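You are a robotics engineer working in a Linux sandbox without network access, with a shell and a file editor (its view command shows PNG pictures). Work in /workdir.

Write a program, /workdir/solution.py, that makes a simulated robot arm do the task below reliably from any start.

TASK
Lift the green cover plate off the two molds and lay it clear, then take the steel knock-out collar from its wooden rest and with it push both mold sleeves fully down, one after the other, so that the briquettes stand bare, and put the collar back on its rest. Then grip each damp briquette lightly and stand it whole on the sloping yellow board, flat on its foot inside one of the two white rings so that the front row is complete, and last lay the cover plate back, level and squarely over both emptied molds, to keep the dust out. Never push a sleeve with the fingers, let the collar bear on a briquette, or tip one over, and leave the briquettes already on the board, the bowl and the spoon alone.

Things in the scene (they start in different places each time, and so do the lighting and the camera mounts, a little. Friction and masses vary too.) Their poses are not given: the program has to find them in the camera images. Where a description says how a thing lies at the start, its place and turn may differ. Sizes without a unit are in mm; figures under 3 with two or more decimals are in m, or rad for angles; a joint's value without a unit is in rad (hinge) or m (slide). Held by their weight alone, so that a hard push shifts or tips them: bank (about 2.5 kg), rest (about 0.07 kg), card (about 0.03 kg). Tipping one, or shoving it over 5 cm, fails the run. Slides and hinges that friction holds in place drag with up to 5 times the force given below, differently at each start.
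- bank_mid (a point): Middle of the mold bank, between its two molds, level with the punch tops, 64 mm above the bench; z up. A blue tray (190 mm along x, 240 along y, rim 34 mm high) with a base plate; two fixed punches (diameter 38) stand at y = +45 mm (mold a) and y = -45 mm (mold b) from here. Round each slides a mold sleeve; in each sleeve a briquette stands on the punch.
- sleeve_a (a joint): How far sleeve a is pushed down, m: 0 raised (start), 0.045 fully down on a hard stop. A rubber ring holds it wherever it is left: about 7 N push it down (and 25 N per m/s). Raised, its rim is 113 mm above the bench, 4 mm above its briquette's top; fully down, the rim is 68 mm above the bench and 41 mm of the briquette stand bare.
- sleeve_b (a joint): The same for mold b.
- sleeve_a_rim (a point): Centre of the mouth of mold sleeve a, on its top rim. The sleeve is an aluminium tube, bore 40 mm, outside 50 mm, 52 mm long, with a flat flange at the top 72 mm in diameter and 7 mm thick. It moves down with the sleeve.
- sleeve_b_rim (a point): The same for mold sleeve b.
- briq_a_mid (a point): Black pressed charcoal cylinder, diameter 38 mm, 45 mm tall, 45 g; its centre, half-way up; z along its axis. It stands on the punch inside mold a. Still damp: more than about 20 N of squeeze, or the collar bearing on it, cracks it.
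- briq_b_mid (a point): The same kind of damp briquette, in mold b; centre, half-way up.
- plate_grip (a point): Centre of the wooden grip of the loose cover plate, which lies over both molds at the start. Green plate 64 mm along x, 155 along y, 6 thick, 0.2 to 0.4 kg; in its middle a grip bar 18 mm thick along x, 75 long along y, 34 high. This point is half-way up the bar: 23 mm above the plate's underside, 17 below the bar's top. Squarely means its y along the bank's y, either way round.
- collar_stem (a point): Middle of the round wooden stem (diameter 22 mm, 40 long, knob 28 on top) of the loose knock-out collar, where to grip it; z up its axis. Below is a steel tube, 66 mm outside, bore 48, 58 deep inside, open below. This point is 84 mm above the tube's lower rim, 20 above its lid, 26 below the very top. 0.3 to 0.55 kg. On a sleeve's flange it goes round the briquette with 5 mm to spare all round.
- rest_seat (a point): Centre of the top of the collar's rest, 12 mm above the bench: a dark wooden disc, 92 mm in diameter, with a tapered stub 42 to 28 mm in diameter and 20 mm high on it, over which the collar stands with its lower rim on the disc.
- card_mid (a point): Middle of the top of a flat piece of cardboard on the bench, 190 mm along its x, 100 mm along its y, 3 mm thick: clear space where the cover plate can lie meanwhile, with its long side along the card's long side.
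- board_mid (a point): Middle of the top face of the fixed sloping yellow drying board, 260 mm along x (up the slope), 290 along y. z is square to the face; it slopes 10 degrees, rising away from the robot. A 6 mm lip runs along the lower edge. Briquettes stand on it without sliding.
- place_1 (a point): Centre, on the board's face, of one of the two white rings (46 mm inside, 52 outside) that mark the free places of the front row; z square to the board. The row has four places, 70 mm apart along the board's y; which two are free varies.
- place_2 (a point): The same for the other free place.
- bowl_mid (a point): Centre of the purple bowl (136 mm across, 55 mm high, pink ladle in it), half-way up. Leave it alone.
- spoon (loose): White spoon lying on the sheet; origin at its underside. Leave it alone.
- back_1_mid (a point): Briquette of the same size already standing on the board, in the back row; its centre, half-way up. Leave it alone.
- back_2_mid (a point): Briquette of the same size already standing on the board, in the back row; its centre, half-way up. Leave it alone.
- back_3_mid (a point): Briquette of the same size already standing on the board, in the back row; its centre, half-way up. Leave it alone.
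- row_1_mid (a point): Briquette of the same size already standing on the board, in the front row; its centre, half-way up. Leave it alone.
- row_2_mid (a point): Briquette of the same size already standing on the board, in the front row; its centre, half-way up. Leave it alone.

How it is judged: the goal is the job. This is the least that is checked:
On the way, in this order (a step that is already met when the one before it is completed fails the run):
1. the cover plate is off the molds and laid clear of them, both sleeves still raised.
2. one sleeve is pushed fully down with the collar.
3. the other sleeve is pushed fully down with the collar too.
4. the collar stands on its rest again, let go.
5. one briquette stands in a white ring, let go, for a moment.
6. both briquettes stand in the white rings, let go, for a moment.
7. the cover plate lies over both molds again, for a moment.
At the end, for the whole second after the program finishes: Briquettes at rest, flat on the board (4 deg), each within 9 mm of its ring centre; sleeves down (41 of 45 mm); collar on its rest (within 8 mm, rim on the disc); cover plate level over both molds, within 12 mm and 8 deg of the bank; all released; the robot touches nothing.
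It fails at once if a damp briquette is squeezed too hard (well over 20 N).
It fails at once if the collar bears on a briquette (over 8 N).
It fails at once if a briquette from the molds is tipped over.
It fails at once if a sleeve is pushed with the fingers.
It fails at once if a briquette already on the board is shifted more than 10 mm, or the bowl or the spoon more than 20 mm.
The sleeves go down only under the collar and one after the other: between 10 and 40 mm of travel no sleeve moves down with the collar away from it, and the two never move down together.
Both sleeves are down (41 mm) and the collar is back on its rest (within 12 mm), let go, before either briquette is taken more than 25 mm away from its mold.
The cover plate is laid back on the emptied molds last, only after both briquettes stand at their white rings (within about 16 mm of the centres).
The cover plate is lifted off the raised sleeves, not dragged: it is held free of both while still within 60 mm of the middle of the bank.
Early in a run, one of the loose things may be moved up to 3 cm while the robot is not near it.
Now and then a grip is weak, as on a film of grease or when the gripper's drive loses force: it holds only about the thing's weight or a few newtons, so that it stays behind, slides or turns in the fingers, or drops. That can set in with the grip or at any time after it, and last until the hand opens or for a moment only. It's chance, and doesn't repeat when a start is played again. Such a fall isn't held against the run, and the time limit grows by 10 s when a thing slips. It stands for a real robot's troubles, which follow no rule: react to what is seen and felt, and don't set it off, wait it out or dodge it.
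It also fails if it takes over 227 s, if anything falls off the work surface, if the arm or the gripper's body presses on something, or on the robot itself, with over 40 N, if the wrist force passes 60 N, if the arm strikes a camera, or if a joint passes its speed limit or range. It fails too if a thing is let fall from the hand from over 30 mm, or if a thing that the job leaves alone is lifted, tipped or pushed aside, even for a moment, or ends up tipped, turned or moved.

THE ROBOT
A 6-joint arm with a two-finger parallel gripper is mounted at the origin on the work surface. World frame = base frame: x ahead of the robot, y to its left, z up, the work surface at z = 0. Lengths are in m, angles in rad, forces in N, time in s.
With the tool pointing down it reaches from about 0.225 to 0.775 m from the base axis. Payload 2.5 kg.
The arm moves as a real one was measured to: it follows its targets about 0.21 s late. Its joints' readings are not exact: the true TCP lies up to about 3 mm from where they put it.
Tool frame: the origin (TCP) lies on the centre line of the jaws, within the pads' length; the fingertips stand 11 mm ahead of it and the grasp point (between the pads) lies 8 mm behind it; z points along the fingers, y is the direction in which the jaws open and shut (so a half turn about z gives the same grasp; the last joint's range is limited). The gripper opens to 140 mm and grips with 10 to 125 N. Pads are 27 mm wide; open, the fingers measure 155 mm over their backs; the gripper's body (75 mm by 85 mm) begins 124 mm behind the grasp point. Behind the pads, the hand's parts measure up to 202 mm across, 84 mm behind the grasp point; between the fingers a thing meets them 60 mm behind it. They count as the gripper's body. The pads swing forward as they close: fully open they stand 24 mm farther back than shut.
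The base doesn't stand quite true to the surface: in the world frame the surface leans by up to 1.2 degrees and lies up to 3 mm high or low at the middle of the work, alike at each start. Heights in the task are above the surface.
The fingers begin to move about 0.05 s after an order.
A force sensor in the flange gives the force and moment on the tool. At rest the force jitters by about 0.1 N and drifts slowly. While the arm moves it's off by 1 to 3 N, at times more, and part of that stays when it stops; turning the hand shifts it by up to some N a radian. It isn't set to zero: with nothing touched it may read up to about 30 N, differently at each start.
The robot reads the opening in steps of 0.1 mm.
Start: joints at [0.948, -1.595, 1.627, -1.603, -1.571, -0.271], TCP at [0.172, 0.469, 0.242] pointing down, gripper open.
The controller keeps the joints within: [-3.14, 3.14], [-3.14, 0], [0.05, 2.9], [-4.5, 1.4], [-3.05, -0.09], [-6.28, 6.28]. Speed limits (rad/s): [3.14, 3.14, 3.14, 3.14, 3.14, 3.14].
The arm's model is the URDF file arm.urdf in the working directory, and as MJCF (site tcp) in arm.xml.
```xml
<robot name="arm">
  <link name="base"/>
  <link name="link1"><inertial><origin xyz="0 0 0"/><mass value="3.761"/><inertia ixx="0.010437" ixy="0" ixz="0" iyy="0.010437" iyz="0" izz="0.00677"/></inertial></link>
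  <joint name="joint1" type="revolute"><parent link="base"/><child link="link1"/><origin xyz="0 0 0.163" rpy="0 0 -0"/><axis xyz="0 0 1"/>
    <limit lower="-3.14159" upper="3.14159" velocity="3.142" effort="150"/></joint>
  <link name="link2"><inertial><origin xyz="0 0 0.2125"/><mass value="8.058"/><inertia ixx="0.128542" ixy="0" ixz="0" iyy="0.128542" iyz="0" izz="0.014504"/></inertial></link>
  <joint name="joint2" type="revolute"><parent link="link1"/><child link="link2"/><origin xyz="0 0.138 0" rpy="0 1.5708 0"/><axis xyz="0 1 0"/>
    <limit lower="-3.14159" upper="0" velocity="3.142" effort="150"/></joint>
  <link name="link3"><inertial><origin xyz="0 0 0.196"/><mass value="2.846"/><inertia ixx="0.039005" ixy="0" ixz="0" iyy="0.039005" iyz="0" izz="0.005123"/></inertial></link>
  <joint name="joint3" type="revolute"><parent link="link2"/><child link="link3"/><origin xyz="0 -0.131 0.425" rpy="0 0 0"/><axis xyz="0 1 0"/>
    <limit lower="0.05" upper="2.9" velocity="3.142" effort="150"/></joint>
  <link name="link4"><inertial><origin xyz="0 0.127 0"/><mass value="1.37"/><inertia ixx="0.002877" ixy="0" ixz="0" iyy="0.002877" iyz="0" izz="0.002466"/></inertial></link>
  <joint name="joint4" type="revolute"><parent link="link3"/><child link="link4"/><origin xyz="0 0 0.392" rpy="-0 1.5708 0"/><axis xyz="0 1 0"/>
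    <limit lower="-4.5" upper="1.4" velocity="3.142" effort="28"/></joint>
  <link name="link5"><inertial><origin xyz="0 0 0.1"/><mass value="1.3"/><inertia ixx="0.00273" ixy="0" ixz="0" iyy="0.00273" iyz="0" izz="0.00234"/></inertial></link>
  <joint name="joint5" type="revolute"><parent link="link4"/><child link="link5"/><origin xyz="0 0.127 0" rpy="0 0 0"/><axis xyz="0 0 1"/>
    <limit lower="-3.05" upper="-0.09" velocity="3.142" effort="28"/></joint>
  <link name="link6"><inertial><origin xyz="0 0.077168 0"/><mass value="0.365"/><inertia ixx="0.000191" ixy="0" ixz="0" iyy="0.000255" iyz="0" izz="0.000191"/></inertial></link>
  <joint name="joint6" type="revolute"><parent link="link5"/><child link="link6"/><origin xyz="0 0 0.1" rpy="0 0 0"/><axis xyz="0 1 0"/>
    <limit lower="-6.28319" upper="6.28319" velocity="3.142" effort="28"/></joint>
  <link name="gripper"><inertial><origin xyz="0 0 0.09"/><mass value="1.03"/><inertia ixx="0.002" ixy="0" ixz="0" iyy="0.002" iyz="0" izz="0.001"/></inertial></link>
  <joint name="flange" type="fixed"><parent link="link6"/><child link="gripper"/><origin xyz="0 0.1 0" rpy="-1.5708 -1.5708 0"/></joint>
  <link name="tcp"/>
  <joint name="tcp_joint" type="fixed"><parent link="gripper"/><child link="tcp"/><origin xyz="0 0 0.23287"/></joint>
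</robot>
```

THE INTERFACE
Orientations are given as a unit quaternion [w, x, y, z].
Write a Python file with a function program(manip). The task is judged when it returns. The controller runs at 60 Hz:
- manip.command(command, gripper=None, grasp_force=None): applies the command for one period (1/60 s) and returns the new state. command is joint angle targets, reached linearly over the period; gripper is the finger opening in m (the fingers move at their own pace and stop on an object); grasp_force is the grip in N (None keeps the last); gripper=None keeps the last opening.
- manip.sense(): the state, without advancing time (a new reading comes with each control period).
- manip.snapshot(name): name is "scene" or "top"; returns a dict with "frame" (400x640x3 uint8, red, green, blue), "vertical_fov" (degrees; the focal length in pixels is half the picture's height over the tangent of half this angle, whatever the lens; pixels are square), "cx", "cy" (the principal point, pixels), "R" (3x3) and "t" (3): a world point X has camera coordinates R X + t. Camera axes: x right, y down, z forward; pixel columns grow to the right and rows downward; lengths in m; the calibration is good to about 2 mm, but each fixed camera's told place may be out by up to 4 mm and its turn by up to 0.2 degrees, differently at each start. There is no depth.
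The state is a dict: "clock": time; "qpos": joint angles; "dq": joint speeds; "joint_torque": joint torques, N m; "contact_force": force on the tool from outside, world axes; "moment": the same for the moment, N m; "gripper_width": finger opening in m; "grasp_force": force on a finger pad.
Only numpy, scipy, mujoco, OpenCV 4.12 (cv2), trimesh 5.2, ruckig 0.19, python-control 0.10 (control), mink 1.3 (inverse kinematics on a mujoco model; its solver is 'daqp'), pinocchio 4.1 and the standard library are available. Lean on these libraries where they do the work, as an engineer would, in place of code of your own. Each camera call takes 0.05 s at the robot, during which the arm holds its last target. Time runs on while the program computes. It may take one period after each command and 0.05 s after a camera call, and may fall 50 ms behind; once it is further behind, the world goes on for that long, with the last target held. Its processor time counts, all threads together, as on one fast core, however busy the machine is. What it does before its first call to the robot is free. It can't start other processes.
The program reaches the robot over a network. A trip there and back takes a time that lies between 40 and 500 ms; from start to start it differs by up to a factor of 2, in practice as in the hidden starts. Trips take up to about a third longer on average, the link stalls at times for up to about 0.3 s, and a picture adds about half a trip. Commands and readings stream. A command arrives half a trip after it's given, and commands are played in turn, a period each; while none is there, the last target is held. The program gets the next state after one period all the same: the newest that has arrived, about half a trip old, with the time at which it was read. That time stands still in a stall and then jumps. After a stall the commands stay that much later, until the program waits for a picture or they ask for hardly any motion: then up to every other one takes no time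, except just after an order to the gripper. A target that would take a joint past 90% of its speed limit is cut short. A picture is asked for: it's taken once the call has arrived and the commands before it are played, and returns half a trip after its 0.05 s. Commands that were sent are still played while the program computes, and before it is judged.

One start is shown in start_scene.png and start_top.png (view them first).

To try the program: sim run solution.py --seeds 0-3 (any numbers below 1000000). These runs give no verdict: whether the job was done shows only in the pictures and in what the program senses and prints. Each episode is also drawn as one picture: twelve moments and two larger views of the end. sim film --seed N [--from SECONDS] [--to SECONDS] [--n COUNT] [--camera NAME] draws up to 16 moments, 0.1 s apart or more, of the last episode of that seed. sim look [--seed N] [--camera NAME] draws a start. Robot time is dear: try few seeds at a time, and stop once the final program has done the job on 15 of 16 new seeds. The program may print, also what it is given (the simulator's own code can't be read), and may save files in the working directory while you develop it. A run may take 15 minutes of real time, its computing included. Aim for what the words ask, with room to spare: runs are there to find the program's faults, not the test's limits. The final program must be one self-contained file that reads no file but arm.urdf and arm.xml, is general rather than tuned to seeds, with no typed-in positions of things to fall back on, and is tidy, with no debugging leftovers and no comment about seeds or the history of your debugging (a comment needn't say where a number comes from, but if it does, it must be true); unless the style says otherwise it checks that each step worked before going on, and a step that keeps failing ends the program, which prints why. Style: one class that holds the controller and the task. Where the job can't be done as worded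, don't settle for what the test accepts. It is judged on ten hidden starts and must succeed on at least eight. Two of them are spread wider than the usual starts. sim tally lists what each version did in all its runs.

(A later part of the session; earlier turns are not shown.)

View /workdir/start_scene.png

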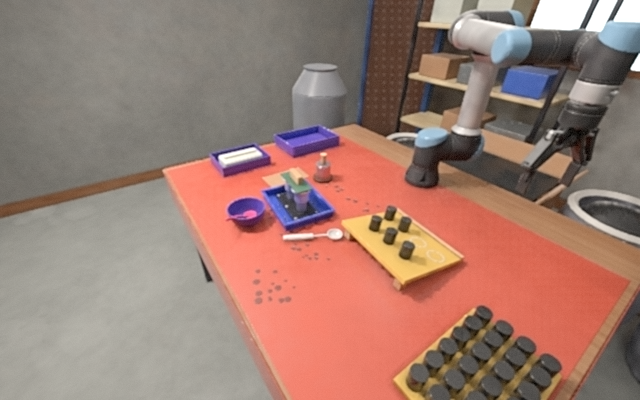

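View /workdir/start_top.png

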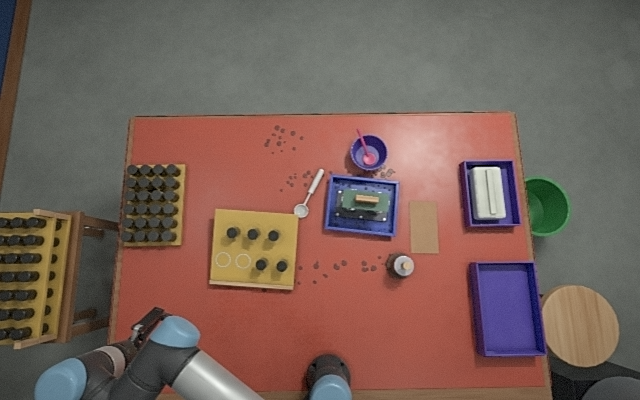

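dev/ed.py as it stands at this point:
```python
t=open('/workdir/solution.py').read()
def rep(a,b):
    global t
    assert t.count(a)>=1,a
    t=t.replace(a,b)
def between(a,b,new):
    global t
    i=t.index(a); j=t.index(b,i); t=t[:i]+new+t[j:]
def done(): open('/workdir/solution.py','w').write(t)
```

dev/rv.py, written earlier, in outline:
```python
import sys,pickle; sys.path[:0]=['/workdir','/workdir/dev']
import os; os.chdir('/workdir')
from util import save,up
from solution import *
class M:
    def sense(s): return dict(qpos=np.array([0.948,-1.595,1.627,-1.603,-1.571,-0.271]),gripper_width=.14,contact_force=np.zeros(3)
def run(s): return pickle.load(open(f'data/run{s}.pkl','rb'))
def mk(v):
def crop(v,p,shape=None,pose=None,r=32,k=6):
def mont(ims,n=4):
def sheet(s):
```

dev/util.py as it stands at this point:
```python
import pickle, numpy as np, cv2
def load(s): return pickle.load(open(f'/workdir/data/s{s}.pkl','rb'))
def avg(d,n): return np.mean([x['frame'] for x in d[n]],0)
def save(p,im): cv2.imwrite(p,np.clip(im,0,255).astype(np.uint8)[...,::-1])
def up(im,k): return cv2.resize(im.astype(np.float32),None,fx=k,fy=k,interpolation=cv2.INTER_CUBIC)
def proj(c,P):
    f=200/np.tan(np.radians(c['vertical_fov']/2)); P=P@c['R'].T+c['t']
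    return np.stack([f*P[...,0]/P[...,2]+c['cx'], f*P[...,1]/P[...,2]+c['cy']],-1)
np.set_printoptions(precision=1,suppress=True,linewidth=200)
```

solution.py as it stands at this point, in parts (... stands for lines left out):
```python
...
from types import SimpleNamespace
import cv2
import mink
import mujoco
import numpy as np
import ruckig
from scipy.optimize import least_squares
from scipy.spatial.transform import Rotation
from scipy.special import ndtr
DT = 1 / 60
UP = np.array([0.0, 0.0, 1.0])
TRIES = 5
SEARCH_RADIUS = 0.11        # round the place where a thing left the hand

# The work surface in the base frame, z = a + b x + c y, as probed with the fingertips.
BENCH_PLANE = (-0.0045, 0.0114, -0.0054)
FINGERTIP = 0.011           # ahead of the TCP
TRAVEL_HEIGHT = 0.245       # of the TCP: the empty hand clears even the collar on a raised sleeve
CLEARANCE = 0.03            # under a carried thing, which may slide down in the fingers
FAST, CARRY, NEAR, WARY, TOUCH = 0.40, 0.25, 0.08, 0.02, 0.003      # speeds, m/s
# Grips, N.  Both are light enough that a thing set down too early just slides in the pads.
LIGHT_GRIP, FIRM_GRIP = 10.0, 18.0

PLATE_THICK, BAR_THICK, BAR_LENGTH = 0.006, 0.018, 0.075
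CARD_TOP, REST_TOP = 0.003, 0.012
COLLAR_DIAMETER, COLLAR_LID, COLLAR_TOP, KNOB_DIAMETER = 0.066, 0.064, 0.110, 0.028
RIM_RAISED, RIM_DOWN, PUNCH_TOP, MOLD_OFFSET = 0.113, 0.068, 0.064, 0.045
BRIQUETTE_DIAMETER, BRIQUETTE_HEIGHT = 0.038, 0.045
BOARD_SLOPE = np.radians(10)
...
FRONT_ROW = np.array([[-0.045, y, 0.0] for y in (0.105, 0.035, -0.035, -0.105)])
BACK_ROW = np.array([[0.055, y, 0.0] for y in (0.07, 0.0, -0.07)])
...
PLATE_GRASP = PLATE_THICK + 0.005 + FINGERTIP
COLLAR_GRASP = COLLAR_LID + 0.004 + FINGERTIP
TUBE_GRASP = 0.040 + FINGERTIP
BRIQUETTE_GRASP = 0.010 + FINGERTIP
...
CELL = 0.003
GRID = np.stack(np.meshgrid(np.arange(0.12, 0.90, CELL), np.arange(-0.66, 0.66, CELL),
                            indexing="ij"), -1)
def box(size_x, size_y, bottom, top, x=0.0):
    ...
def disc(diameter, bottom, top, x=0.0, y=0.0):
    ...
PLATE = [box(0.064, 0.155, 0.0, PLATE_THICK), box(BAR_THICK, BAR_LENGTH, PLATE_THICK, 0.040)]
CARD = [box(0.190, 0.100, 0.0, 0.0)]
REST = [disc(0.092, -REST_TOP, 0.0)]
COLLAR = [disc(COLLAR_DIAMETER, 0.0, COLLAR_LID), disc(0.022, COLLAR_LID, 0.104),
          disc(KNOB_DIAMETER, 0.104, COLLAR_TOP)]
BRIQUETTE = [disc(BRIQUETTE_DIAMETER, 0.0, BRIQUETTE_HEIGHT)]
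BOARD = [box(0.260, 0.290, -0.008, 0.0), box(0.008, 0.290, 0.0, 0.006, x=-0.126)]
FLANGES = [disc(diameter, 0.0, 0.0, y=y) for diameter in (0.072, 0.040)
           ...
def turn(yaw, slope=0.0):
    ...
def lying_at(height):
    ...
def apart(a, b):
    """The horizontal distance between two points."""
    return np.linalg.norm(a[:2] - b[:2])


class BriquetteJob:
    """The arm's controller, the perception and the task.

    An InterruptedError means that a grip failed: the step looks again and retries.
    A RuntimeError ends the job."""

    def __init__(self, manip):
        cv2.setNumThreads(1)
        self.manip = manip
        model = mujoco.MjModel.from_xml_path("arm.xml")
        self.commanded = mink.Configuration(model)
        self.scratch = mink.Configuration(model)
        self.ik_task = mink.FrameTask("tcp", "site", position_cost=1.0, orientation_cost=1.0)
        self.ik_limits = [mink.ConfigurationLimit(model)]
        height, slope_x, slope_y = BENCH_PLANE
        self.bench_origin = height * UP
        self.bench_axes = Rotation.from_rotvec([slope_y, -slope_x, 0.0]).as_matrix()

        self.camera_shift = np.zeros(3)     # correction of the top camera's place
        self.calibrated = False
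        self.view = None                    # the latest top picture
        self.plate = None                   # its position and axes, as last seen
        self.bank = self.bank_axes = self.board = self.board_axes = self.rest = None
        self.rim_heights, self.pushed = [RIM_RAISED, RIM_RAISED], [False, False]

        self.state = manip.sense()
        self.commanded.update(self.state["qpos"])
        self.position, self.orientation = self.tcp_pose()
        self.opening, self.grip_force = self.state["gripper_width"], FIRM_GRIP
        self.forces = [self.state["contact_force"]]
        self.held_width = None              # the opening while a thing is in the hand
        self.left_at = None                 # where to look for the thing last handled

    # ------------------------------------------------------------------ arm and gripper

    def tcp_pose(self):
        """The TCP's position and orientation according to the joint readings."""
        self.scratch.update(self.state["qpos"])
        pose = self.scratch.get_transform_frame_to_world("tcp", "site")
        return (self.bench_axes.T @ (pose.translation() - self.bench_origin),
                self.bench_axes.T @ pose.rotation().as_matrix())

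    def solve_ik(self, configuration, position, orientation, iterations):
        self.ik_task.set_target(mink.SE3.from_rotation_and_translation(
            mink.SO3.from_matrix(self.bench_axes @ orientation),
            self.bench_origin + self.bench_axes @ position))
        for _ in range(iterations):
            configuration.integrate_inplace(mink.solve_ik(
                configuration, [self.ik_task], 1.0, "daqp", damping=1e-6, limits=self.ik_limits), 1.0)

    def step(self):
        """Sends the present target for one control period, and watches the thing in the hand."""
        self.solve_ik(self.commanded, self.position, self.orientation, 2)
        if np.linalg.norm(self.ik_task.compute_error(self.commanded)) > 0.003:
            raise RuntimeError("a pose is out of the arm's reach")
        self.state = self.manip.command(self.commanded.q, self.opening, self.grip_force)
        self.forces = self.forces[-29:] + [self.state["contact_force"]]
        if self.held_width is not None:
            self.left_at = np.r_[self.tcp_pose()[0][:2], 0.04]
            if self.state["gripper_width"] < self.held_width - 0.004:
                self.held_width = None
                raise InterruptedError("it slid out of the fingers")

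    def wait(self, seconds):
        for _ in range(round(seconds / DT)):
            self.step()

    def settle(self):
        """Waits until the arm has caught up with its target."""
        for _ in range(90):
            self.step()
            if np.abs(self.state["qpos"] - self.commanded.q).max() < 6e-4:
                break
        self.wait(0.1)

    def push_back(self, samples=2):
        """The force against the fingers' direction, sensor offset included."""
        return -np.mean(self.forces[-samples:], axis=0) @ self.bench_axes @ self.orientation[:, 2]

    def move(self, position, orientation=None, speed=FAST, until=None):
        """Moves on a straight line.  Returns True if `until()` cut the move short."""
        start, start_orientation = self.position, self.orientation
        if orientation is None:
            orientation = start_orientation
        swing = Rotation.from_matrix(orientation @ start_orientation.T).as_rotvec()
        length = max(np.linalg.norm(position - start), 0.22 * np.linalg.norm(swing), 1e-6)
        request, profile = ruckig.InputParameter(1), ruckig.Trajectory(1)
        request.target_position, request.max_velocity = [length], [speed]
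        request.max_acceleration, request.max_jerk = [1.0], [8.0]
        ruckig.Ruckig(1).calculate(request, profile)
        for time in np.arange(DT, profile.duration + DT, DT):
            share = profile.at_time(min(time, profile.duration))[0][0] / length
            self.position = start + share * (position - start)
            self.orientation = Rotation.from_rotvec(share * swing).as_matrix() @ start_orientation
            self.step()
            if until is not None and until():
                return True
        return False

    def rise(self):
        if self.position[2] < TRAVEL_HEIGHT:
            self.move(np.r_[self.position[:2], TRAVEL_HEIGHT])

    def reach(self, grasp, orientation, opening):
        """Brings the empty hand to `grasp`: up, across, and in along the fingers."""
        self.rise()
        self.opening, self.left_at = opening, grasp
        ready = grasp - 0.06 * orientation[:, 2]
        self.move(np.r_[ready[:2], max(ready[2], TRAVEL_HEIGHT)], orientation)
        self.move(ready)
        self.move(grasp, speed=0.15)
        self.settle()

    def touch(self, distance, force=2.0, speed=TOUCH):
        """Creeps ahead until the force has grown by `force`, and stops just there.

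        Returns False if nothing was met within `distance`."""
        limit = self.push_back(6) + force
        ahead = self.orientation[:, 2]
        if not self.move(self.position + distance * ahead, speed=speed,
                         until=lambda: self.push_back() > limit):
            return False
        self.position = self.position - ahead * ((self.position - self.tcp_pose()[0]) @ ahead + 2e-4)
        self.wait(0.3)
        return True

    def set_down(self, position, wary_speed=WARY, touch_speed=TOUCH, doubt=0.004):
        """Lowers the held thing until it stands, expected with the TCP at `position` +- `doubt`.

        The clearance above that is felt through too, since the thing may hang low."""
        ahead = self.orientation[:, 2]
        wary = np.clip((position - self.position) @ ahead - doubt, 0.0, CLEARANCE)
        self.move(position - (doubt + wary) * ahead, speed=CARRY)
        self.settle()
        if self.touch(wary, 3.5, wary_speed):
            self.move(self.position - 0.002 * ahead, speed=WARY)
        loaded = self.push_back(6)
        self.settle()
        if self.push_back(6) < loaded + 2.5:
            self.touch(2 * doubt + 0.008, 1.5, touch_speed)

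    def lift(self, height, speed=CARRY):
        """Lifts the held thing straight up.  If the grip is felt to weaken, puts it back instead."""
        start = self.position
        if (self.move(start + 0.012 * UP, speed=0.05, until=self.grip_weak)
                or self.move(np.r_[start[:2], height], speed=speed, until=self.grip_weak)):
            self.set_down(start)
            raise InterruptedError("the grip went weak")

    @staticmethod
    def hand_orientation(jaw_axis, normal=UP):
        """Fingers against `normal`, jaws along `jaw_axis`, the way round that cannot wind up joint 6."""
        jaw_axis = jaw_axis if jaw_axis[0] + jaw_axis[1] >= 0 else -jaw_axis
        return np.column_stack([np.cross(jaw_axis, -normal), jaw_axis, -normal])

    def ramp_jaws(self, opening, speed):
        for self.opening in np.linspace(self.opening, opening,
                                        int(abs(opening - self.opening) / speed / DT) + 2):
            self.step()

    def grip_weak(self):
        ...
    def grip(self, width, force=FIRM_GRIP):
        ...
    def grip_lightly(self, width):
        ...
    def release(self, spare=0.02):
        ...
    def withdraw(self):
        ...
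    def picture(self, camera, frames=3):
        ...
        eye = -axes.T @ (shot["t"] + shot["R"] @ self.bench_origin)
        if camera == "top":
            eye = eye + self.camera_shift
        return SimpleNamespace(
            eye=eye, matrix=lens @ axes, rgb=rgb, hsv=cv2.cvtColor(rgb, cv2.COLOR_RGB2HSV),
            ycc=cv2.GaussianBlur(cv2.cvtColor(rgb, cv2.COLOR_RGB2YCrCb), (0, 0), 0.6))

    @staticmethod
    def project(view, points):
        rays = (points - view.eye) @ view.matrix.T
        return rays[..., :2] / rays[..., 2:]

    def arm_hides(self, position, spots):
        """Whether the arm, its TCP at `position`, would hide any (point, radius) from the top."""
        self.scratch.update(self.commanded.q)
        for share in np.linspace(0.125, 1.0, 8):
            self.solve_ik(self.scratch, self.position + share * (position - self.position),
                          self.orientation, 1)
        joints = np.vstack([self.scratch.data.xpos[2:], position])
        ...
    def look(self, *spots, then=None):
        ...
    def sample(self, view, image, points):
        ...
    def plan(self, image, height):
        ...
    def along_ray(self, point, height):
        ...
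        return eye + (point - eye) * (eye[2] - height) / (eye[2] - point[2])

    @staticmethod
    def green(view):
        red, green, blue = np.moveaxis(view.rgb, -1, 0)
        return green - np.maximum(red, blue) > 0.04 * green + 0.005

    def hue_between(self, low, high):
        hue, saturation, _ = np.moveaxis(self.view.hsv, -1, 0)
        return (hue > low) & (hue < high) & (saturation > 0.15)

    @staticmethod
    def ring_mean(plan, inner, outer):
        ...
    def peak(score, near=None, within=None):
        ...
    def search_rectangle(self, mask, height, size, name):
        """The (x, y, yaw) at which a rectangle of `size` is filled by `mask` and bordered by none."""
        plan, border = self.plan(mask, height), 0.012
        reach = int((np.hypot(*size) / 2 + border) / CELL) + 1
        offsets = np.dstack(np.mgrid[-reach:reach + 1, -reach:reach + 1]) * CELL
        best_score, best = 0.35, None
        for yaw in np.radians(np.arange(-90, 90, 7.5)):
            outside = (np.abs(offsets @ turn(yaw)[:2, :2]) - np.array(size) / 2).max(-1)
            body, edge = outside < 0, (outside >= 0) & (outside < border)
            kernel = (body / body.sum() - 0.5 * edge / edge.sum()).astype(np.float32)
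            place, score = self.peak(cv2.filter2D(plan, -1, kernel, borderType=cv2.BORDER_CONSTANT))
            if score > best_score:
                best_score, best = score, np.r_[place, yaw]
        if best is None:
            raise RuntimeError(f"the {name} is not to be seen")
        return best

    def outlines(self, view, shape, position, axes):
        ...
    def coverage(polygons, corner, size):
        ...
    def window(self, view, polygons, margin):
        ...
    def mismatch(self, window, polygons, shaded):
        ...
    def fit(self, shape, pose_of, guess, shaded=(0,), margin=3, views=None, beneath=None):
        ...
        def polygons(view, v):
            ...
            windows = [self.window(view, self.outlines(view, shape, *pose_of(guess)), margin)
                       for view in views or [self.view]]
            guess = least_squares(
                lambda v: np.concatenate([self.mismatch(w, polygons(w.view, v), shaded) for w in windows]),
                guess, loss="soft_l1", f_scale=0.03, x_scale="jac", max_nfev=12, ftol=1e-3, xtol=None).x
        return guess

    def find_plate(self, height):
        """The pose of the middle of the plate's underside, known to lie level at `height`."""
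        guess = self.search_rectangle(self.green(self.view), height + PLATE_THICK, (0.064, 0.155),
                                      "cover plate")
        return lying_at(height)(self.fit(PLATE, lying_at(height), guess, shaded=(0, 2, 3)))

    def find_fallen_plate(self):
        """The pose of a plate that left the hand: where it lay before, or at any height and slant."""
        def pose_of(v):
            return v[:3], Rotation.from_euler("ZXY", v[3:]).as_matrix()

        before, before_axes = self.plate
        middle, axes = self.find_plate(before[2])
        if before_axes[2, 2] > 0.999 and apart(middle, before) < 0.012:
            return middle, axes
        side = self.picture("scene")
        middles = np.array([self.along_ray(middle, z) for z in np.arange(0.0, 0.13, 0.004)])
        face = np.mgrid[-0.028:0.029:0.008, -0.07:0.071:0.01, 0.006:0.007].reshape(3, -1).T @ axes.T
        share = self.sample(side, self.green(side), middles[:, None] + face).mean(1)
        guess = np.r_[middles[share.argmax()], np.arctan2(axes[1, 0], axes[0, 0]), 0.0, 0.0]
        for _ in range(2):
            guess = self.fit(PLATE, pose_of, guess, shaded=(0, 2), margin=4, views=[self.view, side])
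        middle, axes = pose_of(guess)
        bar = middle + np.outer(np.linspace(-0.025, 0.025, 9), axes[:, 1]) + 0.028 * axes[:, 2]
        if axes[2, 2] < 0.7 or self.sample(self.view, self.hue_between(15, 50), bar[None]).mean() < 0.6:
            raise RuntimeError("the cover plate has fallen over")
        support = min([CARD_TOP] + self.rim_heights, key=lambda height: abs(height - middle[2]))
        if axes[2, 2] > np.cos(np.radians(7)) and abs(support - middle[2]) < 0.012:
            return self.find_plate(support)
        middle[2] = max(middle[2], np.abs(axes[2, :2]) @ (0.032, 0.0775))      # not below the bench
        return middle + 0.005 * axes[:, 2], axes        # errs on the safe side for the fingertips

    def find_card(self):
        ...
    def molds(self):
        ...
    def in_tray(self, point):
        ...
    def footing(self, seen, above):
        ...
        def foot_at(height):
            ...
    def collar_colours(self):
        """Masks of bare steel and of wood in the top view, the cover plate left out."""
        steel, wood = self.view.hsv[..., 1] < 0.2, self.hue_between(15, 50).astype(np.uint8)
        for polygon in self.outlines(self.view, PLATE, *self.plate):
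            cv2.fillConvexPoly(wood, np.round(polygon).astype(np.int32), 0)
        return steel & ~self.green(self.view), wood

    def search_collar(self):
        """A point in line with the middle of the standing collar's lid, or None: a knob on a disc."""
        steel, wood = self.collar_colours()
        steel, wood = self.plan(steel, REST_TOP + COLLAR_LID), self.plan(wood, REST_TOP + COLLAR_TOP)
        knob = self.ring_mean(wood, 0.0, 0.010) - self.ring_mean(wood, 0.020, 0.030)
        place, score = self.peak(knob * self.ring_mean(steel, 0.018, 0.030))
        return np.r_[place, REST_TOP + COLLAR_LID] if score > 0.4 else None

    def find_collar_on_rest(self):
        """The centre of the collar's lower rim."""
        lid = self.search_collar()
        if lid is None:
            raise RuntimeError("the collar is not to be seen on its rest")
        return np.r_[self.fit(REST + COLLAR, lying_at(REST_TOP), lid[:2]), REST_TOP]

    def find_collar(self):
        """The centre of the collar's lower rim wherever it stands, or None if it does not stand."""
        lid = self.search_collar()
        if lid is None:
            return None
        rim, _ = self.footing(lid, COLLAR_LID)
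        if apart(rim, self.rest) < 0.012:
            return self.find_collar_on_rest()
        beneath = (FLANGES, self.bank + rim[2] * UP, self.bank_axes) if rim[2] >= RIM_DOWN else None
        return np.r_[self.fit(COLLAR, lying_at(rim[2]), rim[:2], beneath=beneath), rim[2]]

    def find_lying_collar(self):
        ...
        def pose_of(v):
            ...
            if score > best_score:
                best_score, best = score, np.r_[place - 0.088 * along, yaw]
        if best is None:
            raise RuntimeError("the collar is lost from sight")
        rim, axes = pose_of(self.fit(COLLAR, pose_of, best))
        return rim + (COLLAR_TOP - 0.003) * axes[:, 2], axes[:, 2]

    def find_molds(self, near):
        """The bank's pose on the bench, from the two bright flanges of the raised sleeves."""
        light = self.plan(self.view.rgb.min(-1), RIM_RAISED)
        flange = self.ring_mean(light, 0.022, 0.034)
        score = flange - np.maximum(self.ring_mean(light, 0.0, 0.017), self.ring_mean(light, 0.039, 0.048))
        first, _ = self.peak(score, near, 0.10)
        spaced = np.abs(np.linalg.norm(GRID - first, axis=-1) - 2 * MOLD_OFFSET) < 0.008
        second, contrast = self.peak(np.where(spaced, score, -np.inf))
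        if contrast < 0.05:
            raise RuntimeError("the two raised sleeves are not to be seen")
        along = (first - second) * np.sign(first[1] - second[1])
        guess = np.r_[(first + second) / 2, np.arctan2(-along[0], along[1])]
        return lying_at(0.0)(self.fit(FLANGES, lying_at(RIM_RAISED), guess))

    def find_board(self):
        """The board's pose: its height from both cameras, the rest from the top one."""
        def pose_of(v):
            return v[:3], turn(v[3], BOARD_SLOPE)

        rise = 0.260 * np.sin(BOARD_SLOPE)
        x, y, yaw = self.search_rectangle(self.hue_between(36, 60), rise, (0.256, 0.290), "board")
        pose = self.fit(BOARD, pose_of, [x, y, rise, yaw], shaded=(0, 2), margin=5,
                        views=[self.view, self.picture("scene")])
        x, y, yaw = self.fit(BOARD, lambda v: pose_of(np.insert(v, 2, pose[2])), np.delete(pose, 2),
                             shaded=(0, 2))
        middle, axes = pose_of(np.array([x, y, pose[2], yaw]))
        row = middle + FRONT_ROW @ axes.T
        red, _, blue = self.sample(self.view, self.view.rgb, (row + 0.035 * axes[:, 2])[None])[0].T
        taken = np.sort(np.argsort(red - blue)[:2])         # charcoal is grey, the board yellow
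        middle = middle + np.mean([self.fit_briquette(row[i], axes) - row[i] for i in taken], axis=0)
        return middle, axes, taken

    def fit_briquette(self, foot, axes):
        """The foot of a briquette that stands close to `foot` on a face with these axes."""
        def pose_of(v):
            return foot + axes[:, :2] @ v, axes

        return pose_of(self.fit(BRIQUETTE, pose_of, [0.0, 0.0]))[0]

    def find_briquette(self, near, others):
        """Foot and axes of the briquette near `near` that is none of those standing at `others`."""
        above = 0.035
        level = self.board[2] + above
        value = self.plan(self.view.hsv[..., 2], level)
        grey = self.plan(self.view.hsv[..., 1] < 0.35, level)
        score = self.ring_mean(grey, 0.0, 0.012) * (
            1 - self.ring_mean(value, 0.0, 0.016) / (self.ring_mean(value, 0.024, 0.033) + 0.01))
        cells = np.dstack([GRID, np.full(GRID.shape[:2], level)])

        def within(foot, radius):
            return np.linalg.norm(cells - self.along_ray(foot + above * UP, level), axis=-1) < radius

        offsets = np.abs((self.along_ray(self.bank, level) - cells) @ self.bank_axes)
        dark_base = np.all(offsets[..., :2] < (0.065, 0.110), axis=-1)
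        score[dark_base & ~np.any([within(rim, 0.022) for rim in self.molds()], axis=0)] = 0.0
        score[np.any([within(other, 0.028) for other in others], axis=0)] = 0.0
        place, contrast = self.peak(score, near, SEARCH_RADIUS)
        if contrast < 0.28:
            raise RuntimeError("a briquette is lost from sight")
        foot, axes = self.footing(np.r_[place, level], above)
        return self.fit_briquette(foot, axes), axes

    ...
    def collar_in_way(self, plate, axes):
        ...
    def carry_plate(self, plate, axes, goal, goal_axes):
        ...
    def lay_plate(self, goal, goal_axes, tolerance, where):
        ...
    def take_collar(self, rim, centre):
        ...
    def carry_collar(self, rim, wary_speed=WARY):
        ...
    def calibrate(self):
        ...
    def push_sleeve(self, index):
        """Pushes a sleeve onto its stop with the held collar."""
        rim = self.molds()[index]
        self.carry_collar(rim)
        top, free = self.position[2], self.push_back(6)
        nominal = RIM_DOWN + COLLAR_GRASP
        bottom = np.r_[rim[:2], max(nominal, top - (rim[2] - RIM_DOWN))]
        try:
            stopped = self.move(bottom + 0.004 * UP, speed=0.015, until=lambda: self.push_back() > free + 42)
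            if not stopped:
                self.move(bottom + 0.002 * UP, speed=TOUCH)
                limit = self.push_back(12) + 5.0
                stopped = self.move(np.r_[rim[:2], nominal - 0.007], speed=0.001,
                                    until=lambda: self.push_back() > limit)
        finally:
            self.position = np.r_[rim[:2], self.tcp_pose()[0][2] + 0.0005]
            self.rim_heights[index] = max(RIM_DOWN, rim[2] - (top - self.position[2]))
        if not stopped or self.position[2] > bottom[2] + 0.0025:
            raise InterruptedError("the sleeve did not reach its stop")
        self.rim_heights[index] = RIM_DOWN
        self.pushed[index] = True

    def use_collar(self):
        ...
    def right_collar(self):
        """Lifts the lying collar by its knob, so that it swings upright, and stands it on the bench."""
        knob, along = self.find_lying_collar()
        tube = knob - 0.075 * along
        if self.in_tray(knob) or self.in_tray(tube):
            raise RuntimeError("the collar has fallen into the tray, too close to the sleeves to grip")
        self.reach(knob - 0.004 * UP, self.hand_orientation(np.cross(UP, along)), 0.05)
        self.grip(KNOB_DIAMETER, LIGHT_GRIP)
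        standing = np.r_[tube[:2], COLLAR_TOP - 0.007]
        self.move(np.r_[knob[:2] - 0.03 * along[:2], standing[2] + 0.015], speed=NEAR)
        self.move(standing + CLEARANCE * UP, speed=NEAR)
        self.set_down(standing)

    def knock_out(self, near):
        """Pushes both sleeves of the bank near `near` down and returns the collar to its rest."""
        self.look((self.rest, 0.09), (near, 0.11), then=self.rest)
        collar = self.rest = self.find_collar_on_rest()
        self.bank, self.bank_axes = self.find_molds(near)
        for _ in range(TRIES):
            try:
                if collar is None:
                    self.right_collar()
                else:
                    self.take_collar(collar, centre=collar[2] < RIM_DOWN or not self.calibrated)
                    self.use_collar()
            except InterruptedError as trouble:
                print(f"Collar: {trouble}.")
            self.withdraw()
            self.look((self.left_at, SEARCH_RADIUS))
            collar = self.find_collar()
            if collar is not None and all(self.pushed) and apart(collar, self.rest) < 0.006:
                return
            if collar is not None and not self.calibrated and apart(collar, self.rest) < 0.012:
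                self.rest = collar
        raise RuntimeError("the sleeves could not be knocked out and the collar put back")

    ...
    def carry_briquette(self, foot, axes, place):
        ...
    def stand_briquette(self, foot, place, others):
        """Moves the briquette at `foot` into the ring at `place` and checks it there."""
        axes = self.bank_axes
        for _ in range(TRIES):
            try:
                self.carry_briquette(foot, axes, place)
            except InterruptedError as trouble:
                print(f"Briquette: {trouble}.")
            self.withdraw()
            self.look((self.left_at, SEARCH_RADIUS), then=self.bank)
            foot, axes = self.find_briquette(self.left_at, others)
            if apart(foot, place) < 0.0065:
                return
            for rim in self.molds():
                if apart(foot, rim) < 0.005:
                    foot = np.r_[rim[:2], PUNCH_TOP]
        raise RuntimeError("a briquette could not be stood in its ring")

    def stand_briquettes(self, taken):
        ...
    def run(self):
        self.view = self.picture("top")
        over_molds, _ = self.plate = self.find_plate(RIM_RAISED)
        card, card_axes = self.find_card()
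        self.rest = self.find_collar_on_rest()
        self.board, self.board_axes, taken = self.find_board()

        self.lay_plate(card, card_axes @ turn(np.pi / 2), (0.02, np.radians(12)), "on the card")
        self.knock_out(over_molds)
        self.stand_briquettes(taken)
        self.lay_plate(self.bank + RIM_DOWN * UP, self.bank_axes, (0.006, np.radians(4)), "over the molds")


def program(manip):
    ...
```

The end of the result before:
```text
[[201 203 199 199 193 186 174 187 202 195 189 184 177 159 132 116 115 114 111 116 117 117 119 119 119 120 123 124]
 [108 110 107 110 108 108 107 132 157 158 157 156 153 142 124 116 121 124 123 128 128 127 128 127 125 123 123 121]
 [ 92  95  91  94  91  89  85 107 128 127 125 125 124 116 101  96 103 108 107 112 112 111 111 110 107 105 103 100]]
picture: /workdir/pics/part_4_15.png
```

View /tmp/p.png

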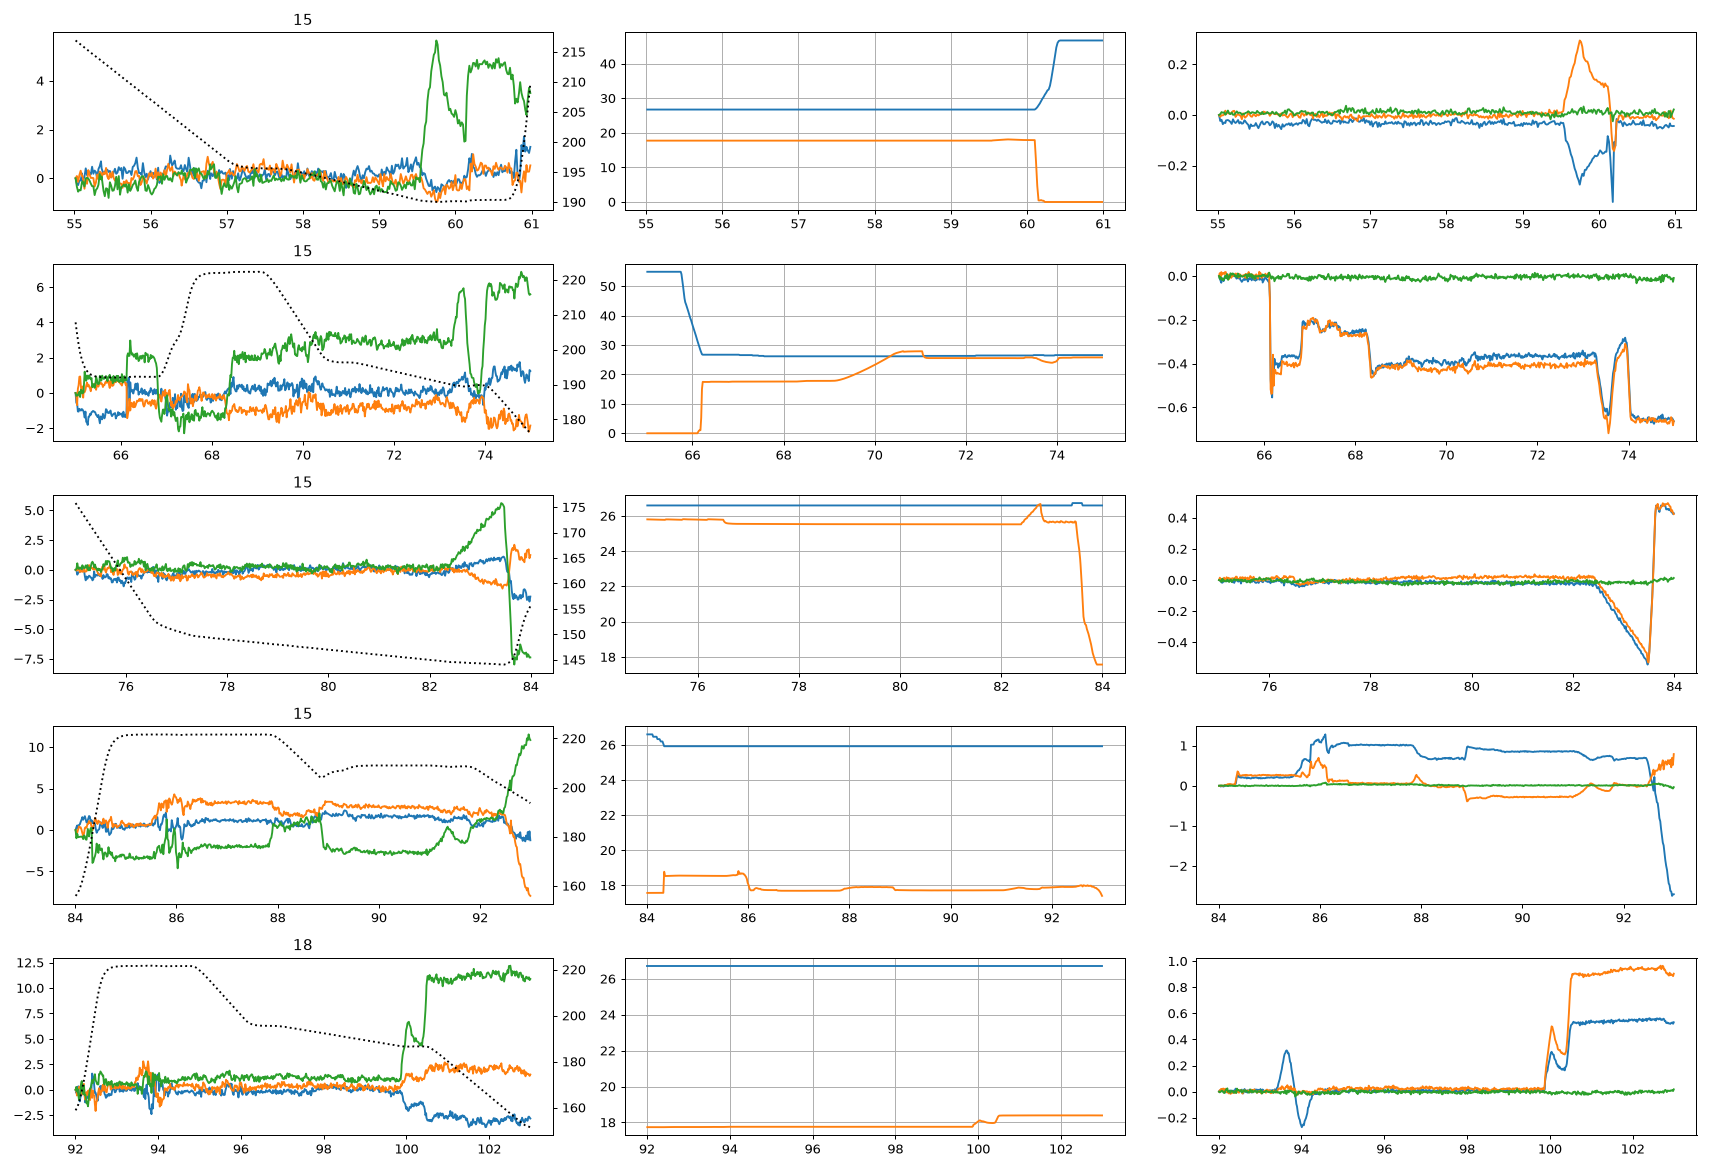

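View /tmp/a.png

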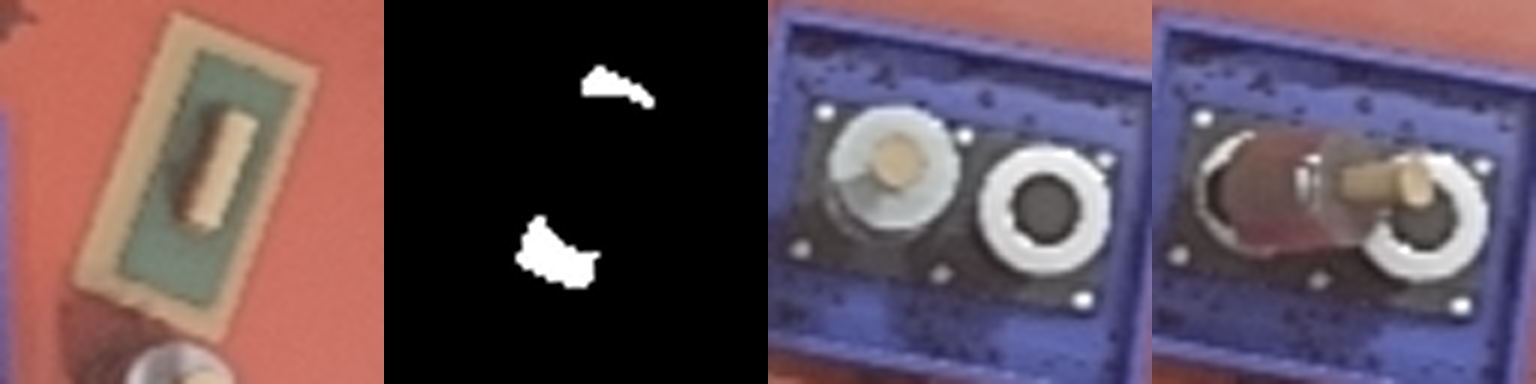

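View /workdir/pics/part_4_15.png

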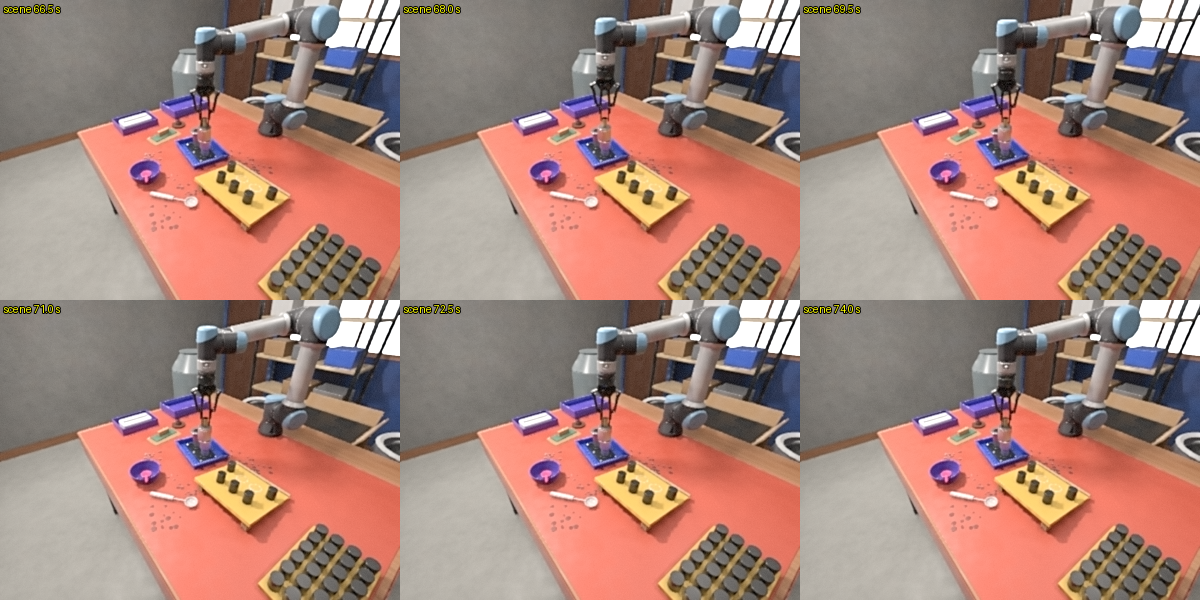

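```bash
cd /workdir/dev; python3 - <<'E'
from ed import *
rep("CLEARANCE = 0.03            # under a carried thing, which may slide down in the fingers","CLEARANCE = 0.048           # under a carried thing: more than it can slide down in the fingers")
between("    @staticmethod\n    def green","    def hue_between",'''    @staticmethod
    def green(view):
        """How green each pixel is, 0 to 1; yellow and wood do not count."""
        red, green, blue = np.moveaxis(view.rgb, -1, 0)
        return np.clip((green - (red + blue) / 2) / 0.05, 0, 1) * (red - blue < 0.2 * green)

''')
rep("steel & ~self.green(self.view), wood","steel, wood")
rep("best_score, best = 0.35, None","best_score, best = 0.2, None")
rep('''        nominal = RIM_DOWN + COLLAR_GRASP
''','''        if top > rim[2] + COLLAR_GRASP + 0.012:
            raise InterruptedError("it has slid down in the fingers")
        nominal = RIM_DOWN + COLLAR_GRASP
''')
rep("standing + CLEARANCE * UP, speed=NEAR","standing + 0.03 * UP, speed=NEAR")
done()
E
cat > t9.py <<'E'
from rv import *
import util,glob,collections
from multiprocessing import Pool
def aug(v,k):
    rgb=v.rgb; rs=np.random.RandomState(0)
    if k=='haze': rgb=.8*rgb+.2*np.array([.8,.55,.5],np.float32)
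    if k=='white': rgb=.75*rgb+.25
    if k=='dark': rgb=rgb*.4+rs.normal(0,.004,rgb.shape).astype(np.float32)
    if k=='bright': rgb=rgb*1.35
    if k=='warm': rgb=rgb*np.array([1.06,1,.92],np.float32)
    if k=='cool': rgb=rgb*np.array([.94,1,1.07],np.float32)
    return mk((v.t,v.cam,v.eye,v.matrix,np.clip(rgb,0,1)*1020))
def one(s):
    r=run(s); V=list(map(mk,r['views'])); J=BriquetteJob(M()); J.__dict__.update(r['attrs']); out=[]
    S=[]; pk=J.peak; J.peak=lambda *a:(lambda r:(S.append(r[1]),r)[1])(pk(*a))
    def at(t): return [v for v in V if v.cam=='top' and v.t<=t+.01][-1]
    ev=[e for e in r['ev'] if e[1] in('find_plate','find_card','find_board','find_molds','find_collar','find_collar_on_rest','find_briquette')]
    if s==20: ev.append((20,'find_plate',(np.array([.6155,-.3702,.003]),np.eye(3))))
    seen=collections.Counter(); placed=[]
    for t,n,res in ev:
        if n=='find_plate': J.plate=res
        if n=='find_board': taken=res[2]
        if res is None: continue
        key=(n,round(res[0][2],2) if n=='find_plate' else round(res[2],2) if n=='find_collar' else 0); seen[key]+=1
        if seen[key]>1 or key==('find_collar',.01): continue
        ref=res[0] if isinstance(res,tuple) else res; line='%d %s %s:'%(s,n,key[1])
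        for k in('none','haze','white','dark','bright','warm','cool'):
            J.view=aug(at(t),k); S.clear(); J.picture=lambda c:V[1]; J.rim_heights=[RIM_DOWN if n=='find_briquette' else RIM_RAISED]*2
            try:
                if n=='find_plate': g=J.find_plate(ref[2])
                elif n=='find_molds': g=J.find_molds(ref)
                elif n=='find_briquette': row=J.board+FRONT_ROW@J.board_axes.T; g=J.find_briquette(ref,[*row[taken],*(J.board+BACK_ROW@J.board_axes.T)])
                else: g=getattr(J,n)()
                g=g[0] if isinstance(g,tuple) else g; e=apart(g,ref)*1e3; line+=' %s%.1f(%.2f)'%('!!' if e>3 else '',e,max(S))
            except Exception as x: line+=' !!FAIL(%.2f)'%max(S)
        out.append(line)
    return out
if __name__=='__main__':
    with Pool(4) as p:
        L=sum(p.map(one,eval(sys.argv[1])),[])
    print('\n'.join(sorted(L,key=lambda l:l.split()[1:3])))
E
time OMP_NUM_THREADS=1 python3 t9.py "(7,8,12,13,15,17,19,20)"
```

```text
7 find_board 0: 0.0(0.93) 0.2(0.56) 0.2(0.91) 0.5(0.90) 0.1(0.87) 0.0(0.91) 0.0(0.91)
8 find_board 0: 0.0(0.86) 0.1(0.74) 0.0(0.84) 0.1(0.85) 0.1(0.85) 0.0(0.87) 0.0(0.85)
12 find_board 0: 0.0(0.91) 0.0(0.59) 0.0(0.90) 0.1(0.89) 0.0(0.90) 0.0(0.91) 0.0(0.91)
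13 find_board 0: 0.0(0.90) !!FAIL(0.14) 0.1(0.87) 0.1(0.84) 0.4(0.82) 0.1(0.82) 0.1(0.87)
15 find_board 0: 0.0(0.89) 0.1(0.48) 0.0(0.89) 0.2(0.87) 0.2(0.89) 0.1(0.84) 0.0(0.91)
17 find_board 0: 0.0(0.84) !!FAIL(0.01) 0.0(0.77) 0.1(0.73) 1.3(0.61) 0.1(0.68) 0.5(0.76)
19 find_board 0: 0.0(0.88) 0.1(0.29) 0.1(0.88) 0.1(0.86) 0.1(0.90) 0.0(0.81) 0.0(0.93)
20 find_board 0: 0.0(0.90) 0.0(0.56) 0.0(0.88) 0.0(0.88) 0.0(0.86) 0.0(0.91) 0.0(0.89)
7 find_briquette 0: 0.0(0.56) 0.0(0.44) 0.0(0.39) 0.1(0.57) 0.2(0.55) 0.0(0.56) 0.0(0.55)
8 find_briquette 0: 0.0(0.61) 0.1(0.45) 0.1(0.39) 0.3(0.60) 0.1(0.61) 0.0(0.59) 0.0(0.60)
12 find_briquette 0: 0.0(0.57) 0.0(0.44) 0.0(0.38) 0.1(0.57) 0.0(0.57) 0.1(0.57) 0.1(0.56)
13 find_briquette 0: 0.0(0.41) 0.0(0.33) 0.1(0.29) 0.2(0.42) 0.2(0.38) 0.1(0.40) 0.0(0.41)
7 find_card 0: 0.0(0.90) 0.0(0.88) 0.0(0.90) 0.1(0.80) 0.0(0.90) 0.0(0.91) 0.0(0.31)
8 find_card 0: 0.0(0.92) 0.0(0.87) 0.0(0.92) 0.1(0.90) 0.2(0.95) 0.0(0.95) 0.0(0.91)
12 find_card 0: 0.0(0.89) 0.1(0.82) 0.1(0.89) 0.3(0.87) 0.6(0.90) 0.1(0.91) 0.1(0.87)
13 find_card 0: 0.0(0.90) 0.0(0.82) 0.0(0.90) 0.1(0.88) 0.0(0.90) 0.0(0.92) 0.0(0.89)
15 find_card 0: 0.0(0.91) 0.0(0.83) 0.0(0.91) 0.1(0.88) 0.2(0.90) 0.0(0.92) 0.0(0.89)
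17 find_card 0: 0.0(0.89) 0.0(0.83) 0.0(0.89) 0.1(0.87) 0.0(0.89) 0.0(0.91) 0.0(0.88)
19 find_card 0: 0.0(0.91) 0.1(0.87) 0.0(0.91) 0.1(0.87) 0.2(0.90) 0.1(0.91) 0.1(0.90)
20 find_card 0: 0.0(0.89) 0.1(0.81) 0.1(0.89) 0.3(0.89) 0.1(0.92) 0.0(0.93) 0.0(0.87)
15 find_collar 0.07: !!26.2(0.64) 1.8(0.54) !!27.4(0.90) !!15.2(0.64) !!28.2(0.64) !!420.1(0.76) !!27.4(0.87)
15 find_collar 0.0: 0.0(0.87) 0.0(0.85) !!947.1(0.71) 0.2(0.88) !!337.4(0.82) !!164.5(0.99) !!156.6(0.59)
17 find_collar 0.0: 0.0(0.71) 0.0(0.59) 0.0(0.74) 0.1(0.67) !!910.2(0.69) !!231.4(1.00) 0.0(0.45)
19 find_collar 0.0: 0.0(0.90) 0.0(0.90) 0.0(0.68) 0.1(0.87) 0.7(0.90) !!530.8(0.65) !!110.3(0.61)
7 find_collar 0.11: 0.0(0.99) 0.1(0.91) 0.1(0.94) 0.1(1.00) 0.0(0.81) 0.1(0.68) 0.0(0.65)
8 find_collar 0.11: 1.0(1.00) 1.0(0.99) !!526.7(0.82) 1.0(1.00) !!554.6(0.44) 1.0(0.87) !!540.4(0.50)
12 find_collar 0.11: 0.0(1.00) 0.0(0.98) 0.0(0.80) 0.1(1.00) 0.1(1.00) 0.1(0.81) !!271.9(0.50)
13 find_collar 0.11: 0.3(0.94) 0.3(0.78) 0.4(0.93) 0.4(0.94) !!508.8(0.50) !!89.6(1.00) !!522.1(0.62)
15 find_collar 0.11: 0.1(0.99) 0.1(0.99) !!705.9(0.71) 0.1(0.97) 0.1(0.99) !!80.0(0.99) !!316.5(0.58)
17 find_collar 0.11: 0.8(1.00) 0.8(0.78) 0.8(0.88) 0.8(0.98) !!630.8(0.75) !!81.0(0.94) 0.8(0.45)
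19 find_collar 0.11: 0.6(0.97) 0.5(0.87) 0.5(0.91) 0.5(0.95) 0.7(0.98) 0.6(0.59) !!288.9(0.59)
7 find_collar_on_rest 0: 0.0(0.74) 0.0(0.58) 0.0(0.89) 0.1(0.69) 0.1(0.76) !!FAIL(0.32) 0.0(0.83)
8 find_collar_on_rest 0: 0.0(0.91) 0.1(0.89) !!1004.6(0.86) 0.2(0.89) !!176.9(0.41) 0.0(0.58) !!931.0(0.58)
12 find_collar_on_rest 0: 0.0(0.88) 0.1(0.87) !!991.9(0.72) 0.2(0.89) 0.3(0.86) !!369.3(0.51) !!990.5(0.57)
13 find_collar_on_rest 0: 0.0(0.95) 0.0(0.75) 0.0(0.84) 0.0(0.90) 0.0(0.96) !!849.8(0.59) !!864.0(0.61)
15 find_collar_on_rest 0: 0.0(0.86) 0.1(0.78) !!1085.6(0.73) 0.2(0.83) 0.3(0.85) !!FAIL(0.39) !!1085.7(0.41)
17 find_collar_on_rest 0: 0.0(0.75) 0.0(0.59) 0.0(0.86) 0.1(0.74) !!1005.3(0.77) !!1025.5(0.59) 0.0(0.66)
19 find_collar_on_rest 0: 0.0(0.86) 0.0(0.80) 0.0(0.82) 0.1(0.80) 1.0(0.86) 0.0(0.56) 0.1(0.48)
20 find_collar_on_rest 0: 0.0(0.84) 0.0(0.73) 0.0(0.96) 0.1(0.82) 0.2(0.88) !!283.1(0.40) 0.1(0.63)
7 find_molds 0: 0.0(0.51) 0.0(0.40) 0.0(0.38) 0.0(0.20) 0.1(0.64) 0.0(0.47) 0.0(0.48)
8 find_molds 0: 0.0(0.50) 0.0(0.42) 0.0(0.37) 0.0(0.20) 0.0(0.67) 0.0(0.48) 0.0(0.47)
12 find_molds 0: 0.0(0.59) 0.0(0.48) 0.0(0.44) 0.1(0.24) 0.2(0.63) 0.0(0.56) 0.0(0.56)
13 find_molds 0: 0.0(0.43) 0.0(0.36) 0.0(0.33) 0.1(0.18) 0.1(0.58) 0.0(0.41) 0.0(0.40)
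15 find_molds 0: 0.0(0.51) 0.0(0.40) 0.0(0.38) 0.0(0.20) 0.3(0.56) 0.0(0.45) 0.0(0.47)
17 find_molds 0: 0.0(0.47) 0.0(0.39) 0.0(0.35) 0.0(0.19) 0.1(0.62) 0.0(0.45) 0.0(0.43)
19 find_molds 0: 0.0(0.64) 0.0(0.52) 0.0(0.48) 0.0(0.26) 0.2(0.60) 0.0(0.61) 0.0(0.60)
7 find_plate 0.07: 0.0(0.70) 0.0(0.54) 0.0(0.72) 0.1(0.41) 0.0(0.69) 0.1(0.62) 0.1(0.77)
8 find_plate 0.07: 0.0(0.71) 0.0(0.59) 0.0(0.76) 0.1(0.47) 0.3(0.74) !!320.0(0.62) 0.0(0.81)
12 find_plate 0.07: 0.1(0.72) 0.2(0.65) 0.2(0.78) 0.4(0.49) 0.3(0.70) 0.3(0.62) 0.0(0.79)
13 find_plate 0.07: 0.1(0.72) 0.0(0.60) 0.0(0.77) 0.0(0.48) 0.1(0.72) 0.1(0.64) 0.1(0.81)
7 find_plate 0.0: 0.1(0.71) 0.1(0.48) 0.1(0.66) 0.2(0.42) 0.1(0.71) !!439.3(0.63) 0.1(0.70)
8 find_plate 0.0: 0.0(0.72) 0.0(0.57) 0.0(0.71) 0.1(0.50) 0.8(0.76) !!384.0(0.72) 0.0(0.73)
12 find_plate 0.0: 0.0(0.67) 0.0(0.36) 0.0(0.59) 0.2(0.33) 0.2(0.74) !!428.1(0.64) 0.0(0.66)
13 find_plate 0.0: 0.1(0.64) 0.1(0.44) 0.0(0.68) 0.2(0.38) 0.1(0.65) !!478.2(0.58) 0.0(0.73)
15 find_plate 0.0: 0.0(0.65) 0.1(0.27) 0.1(0.53) 0.3(0.29) !!409.1(0.72) !!409.0(0.64) 0.0(0.63)
17 find_plate 0.0: 0.1(0.50) !!FAIL(0.18) 0.1(0.48) 0.1(0.22) !!732.1(0.70) !!452.9(0.53) 0.2(0.60)
19 find_plate 0.0: 0.0(0.67) 0.0(0.39) 0.0(0.58) 0.1(0.35) !!445.9(0.70) !!410.8(0.60) 0.0(0.64)
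20 find_plate 0.0: !!435.2(0.44) !!FAIL(0.09) !!4.9(0.37) !!FAIL(0.17) !!436.7(0.64) !!435.2(0.68) !!4.9(0.49)
7 find_plate 0.11: 0.1(0.72) 0.2(0.54) 0.2(0.74) 0.2(0.43) 0.2(0.74) 0.2(0.66) 0.1(0.79)
8 find_plate 0.11: 1.7(0.73) 1.7(0.64) 1.7(0.77) 1.6(0.52) 1.7(0.78) 1.7(0.61) 1.7(0.82)
12 find_plate 0.11: 0.1(0.74) 0.2(0.63) 0.2(0.78) 0.2(0.49) 0.1(0.74) 0.1(0.65) 0.2(0.82)
13 find_plate 0.11: 0.1(0.73) 0.1(0.59) 0.2(0.77) 0.2(0.49) 0.0(0.74) 0.1(0.66) 0.1(0.82)
15 find_plate 0.11: 0.1(0.72) 0.1(0.45) 0.1(0.70) 0.0(0.38) 0.1(0.75) 0.1(0.65) 0.1(0.77)
17 find_plate 0.11: 0.0(0.70) 0.4(0.37) 0.1(0.67) 0.1(0.34) 0.0(0.74) 0.0(0.64) 0.1(0.77)
19 find_plate 0.11: 0.0(0.72) 0.0(0.49) 0.0(0.71) 0.1(0.40) 0.0(0.73) 0.1(0.66) 0.0(0.76)
20 find_plate 0.11: 0.0(0.68) 0.0(0.53) 0.0(0.72) 0.3(0.42) 0.0(0.72) 0.1(0.58) 0.1(0.80)

real	0m48.141s
user	2m56.778s
sys	0m1.749s
```

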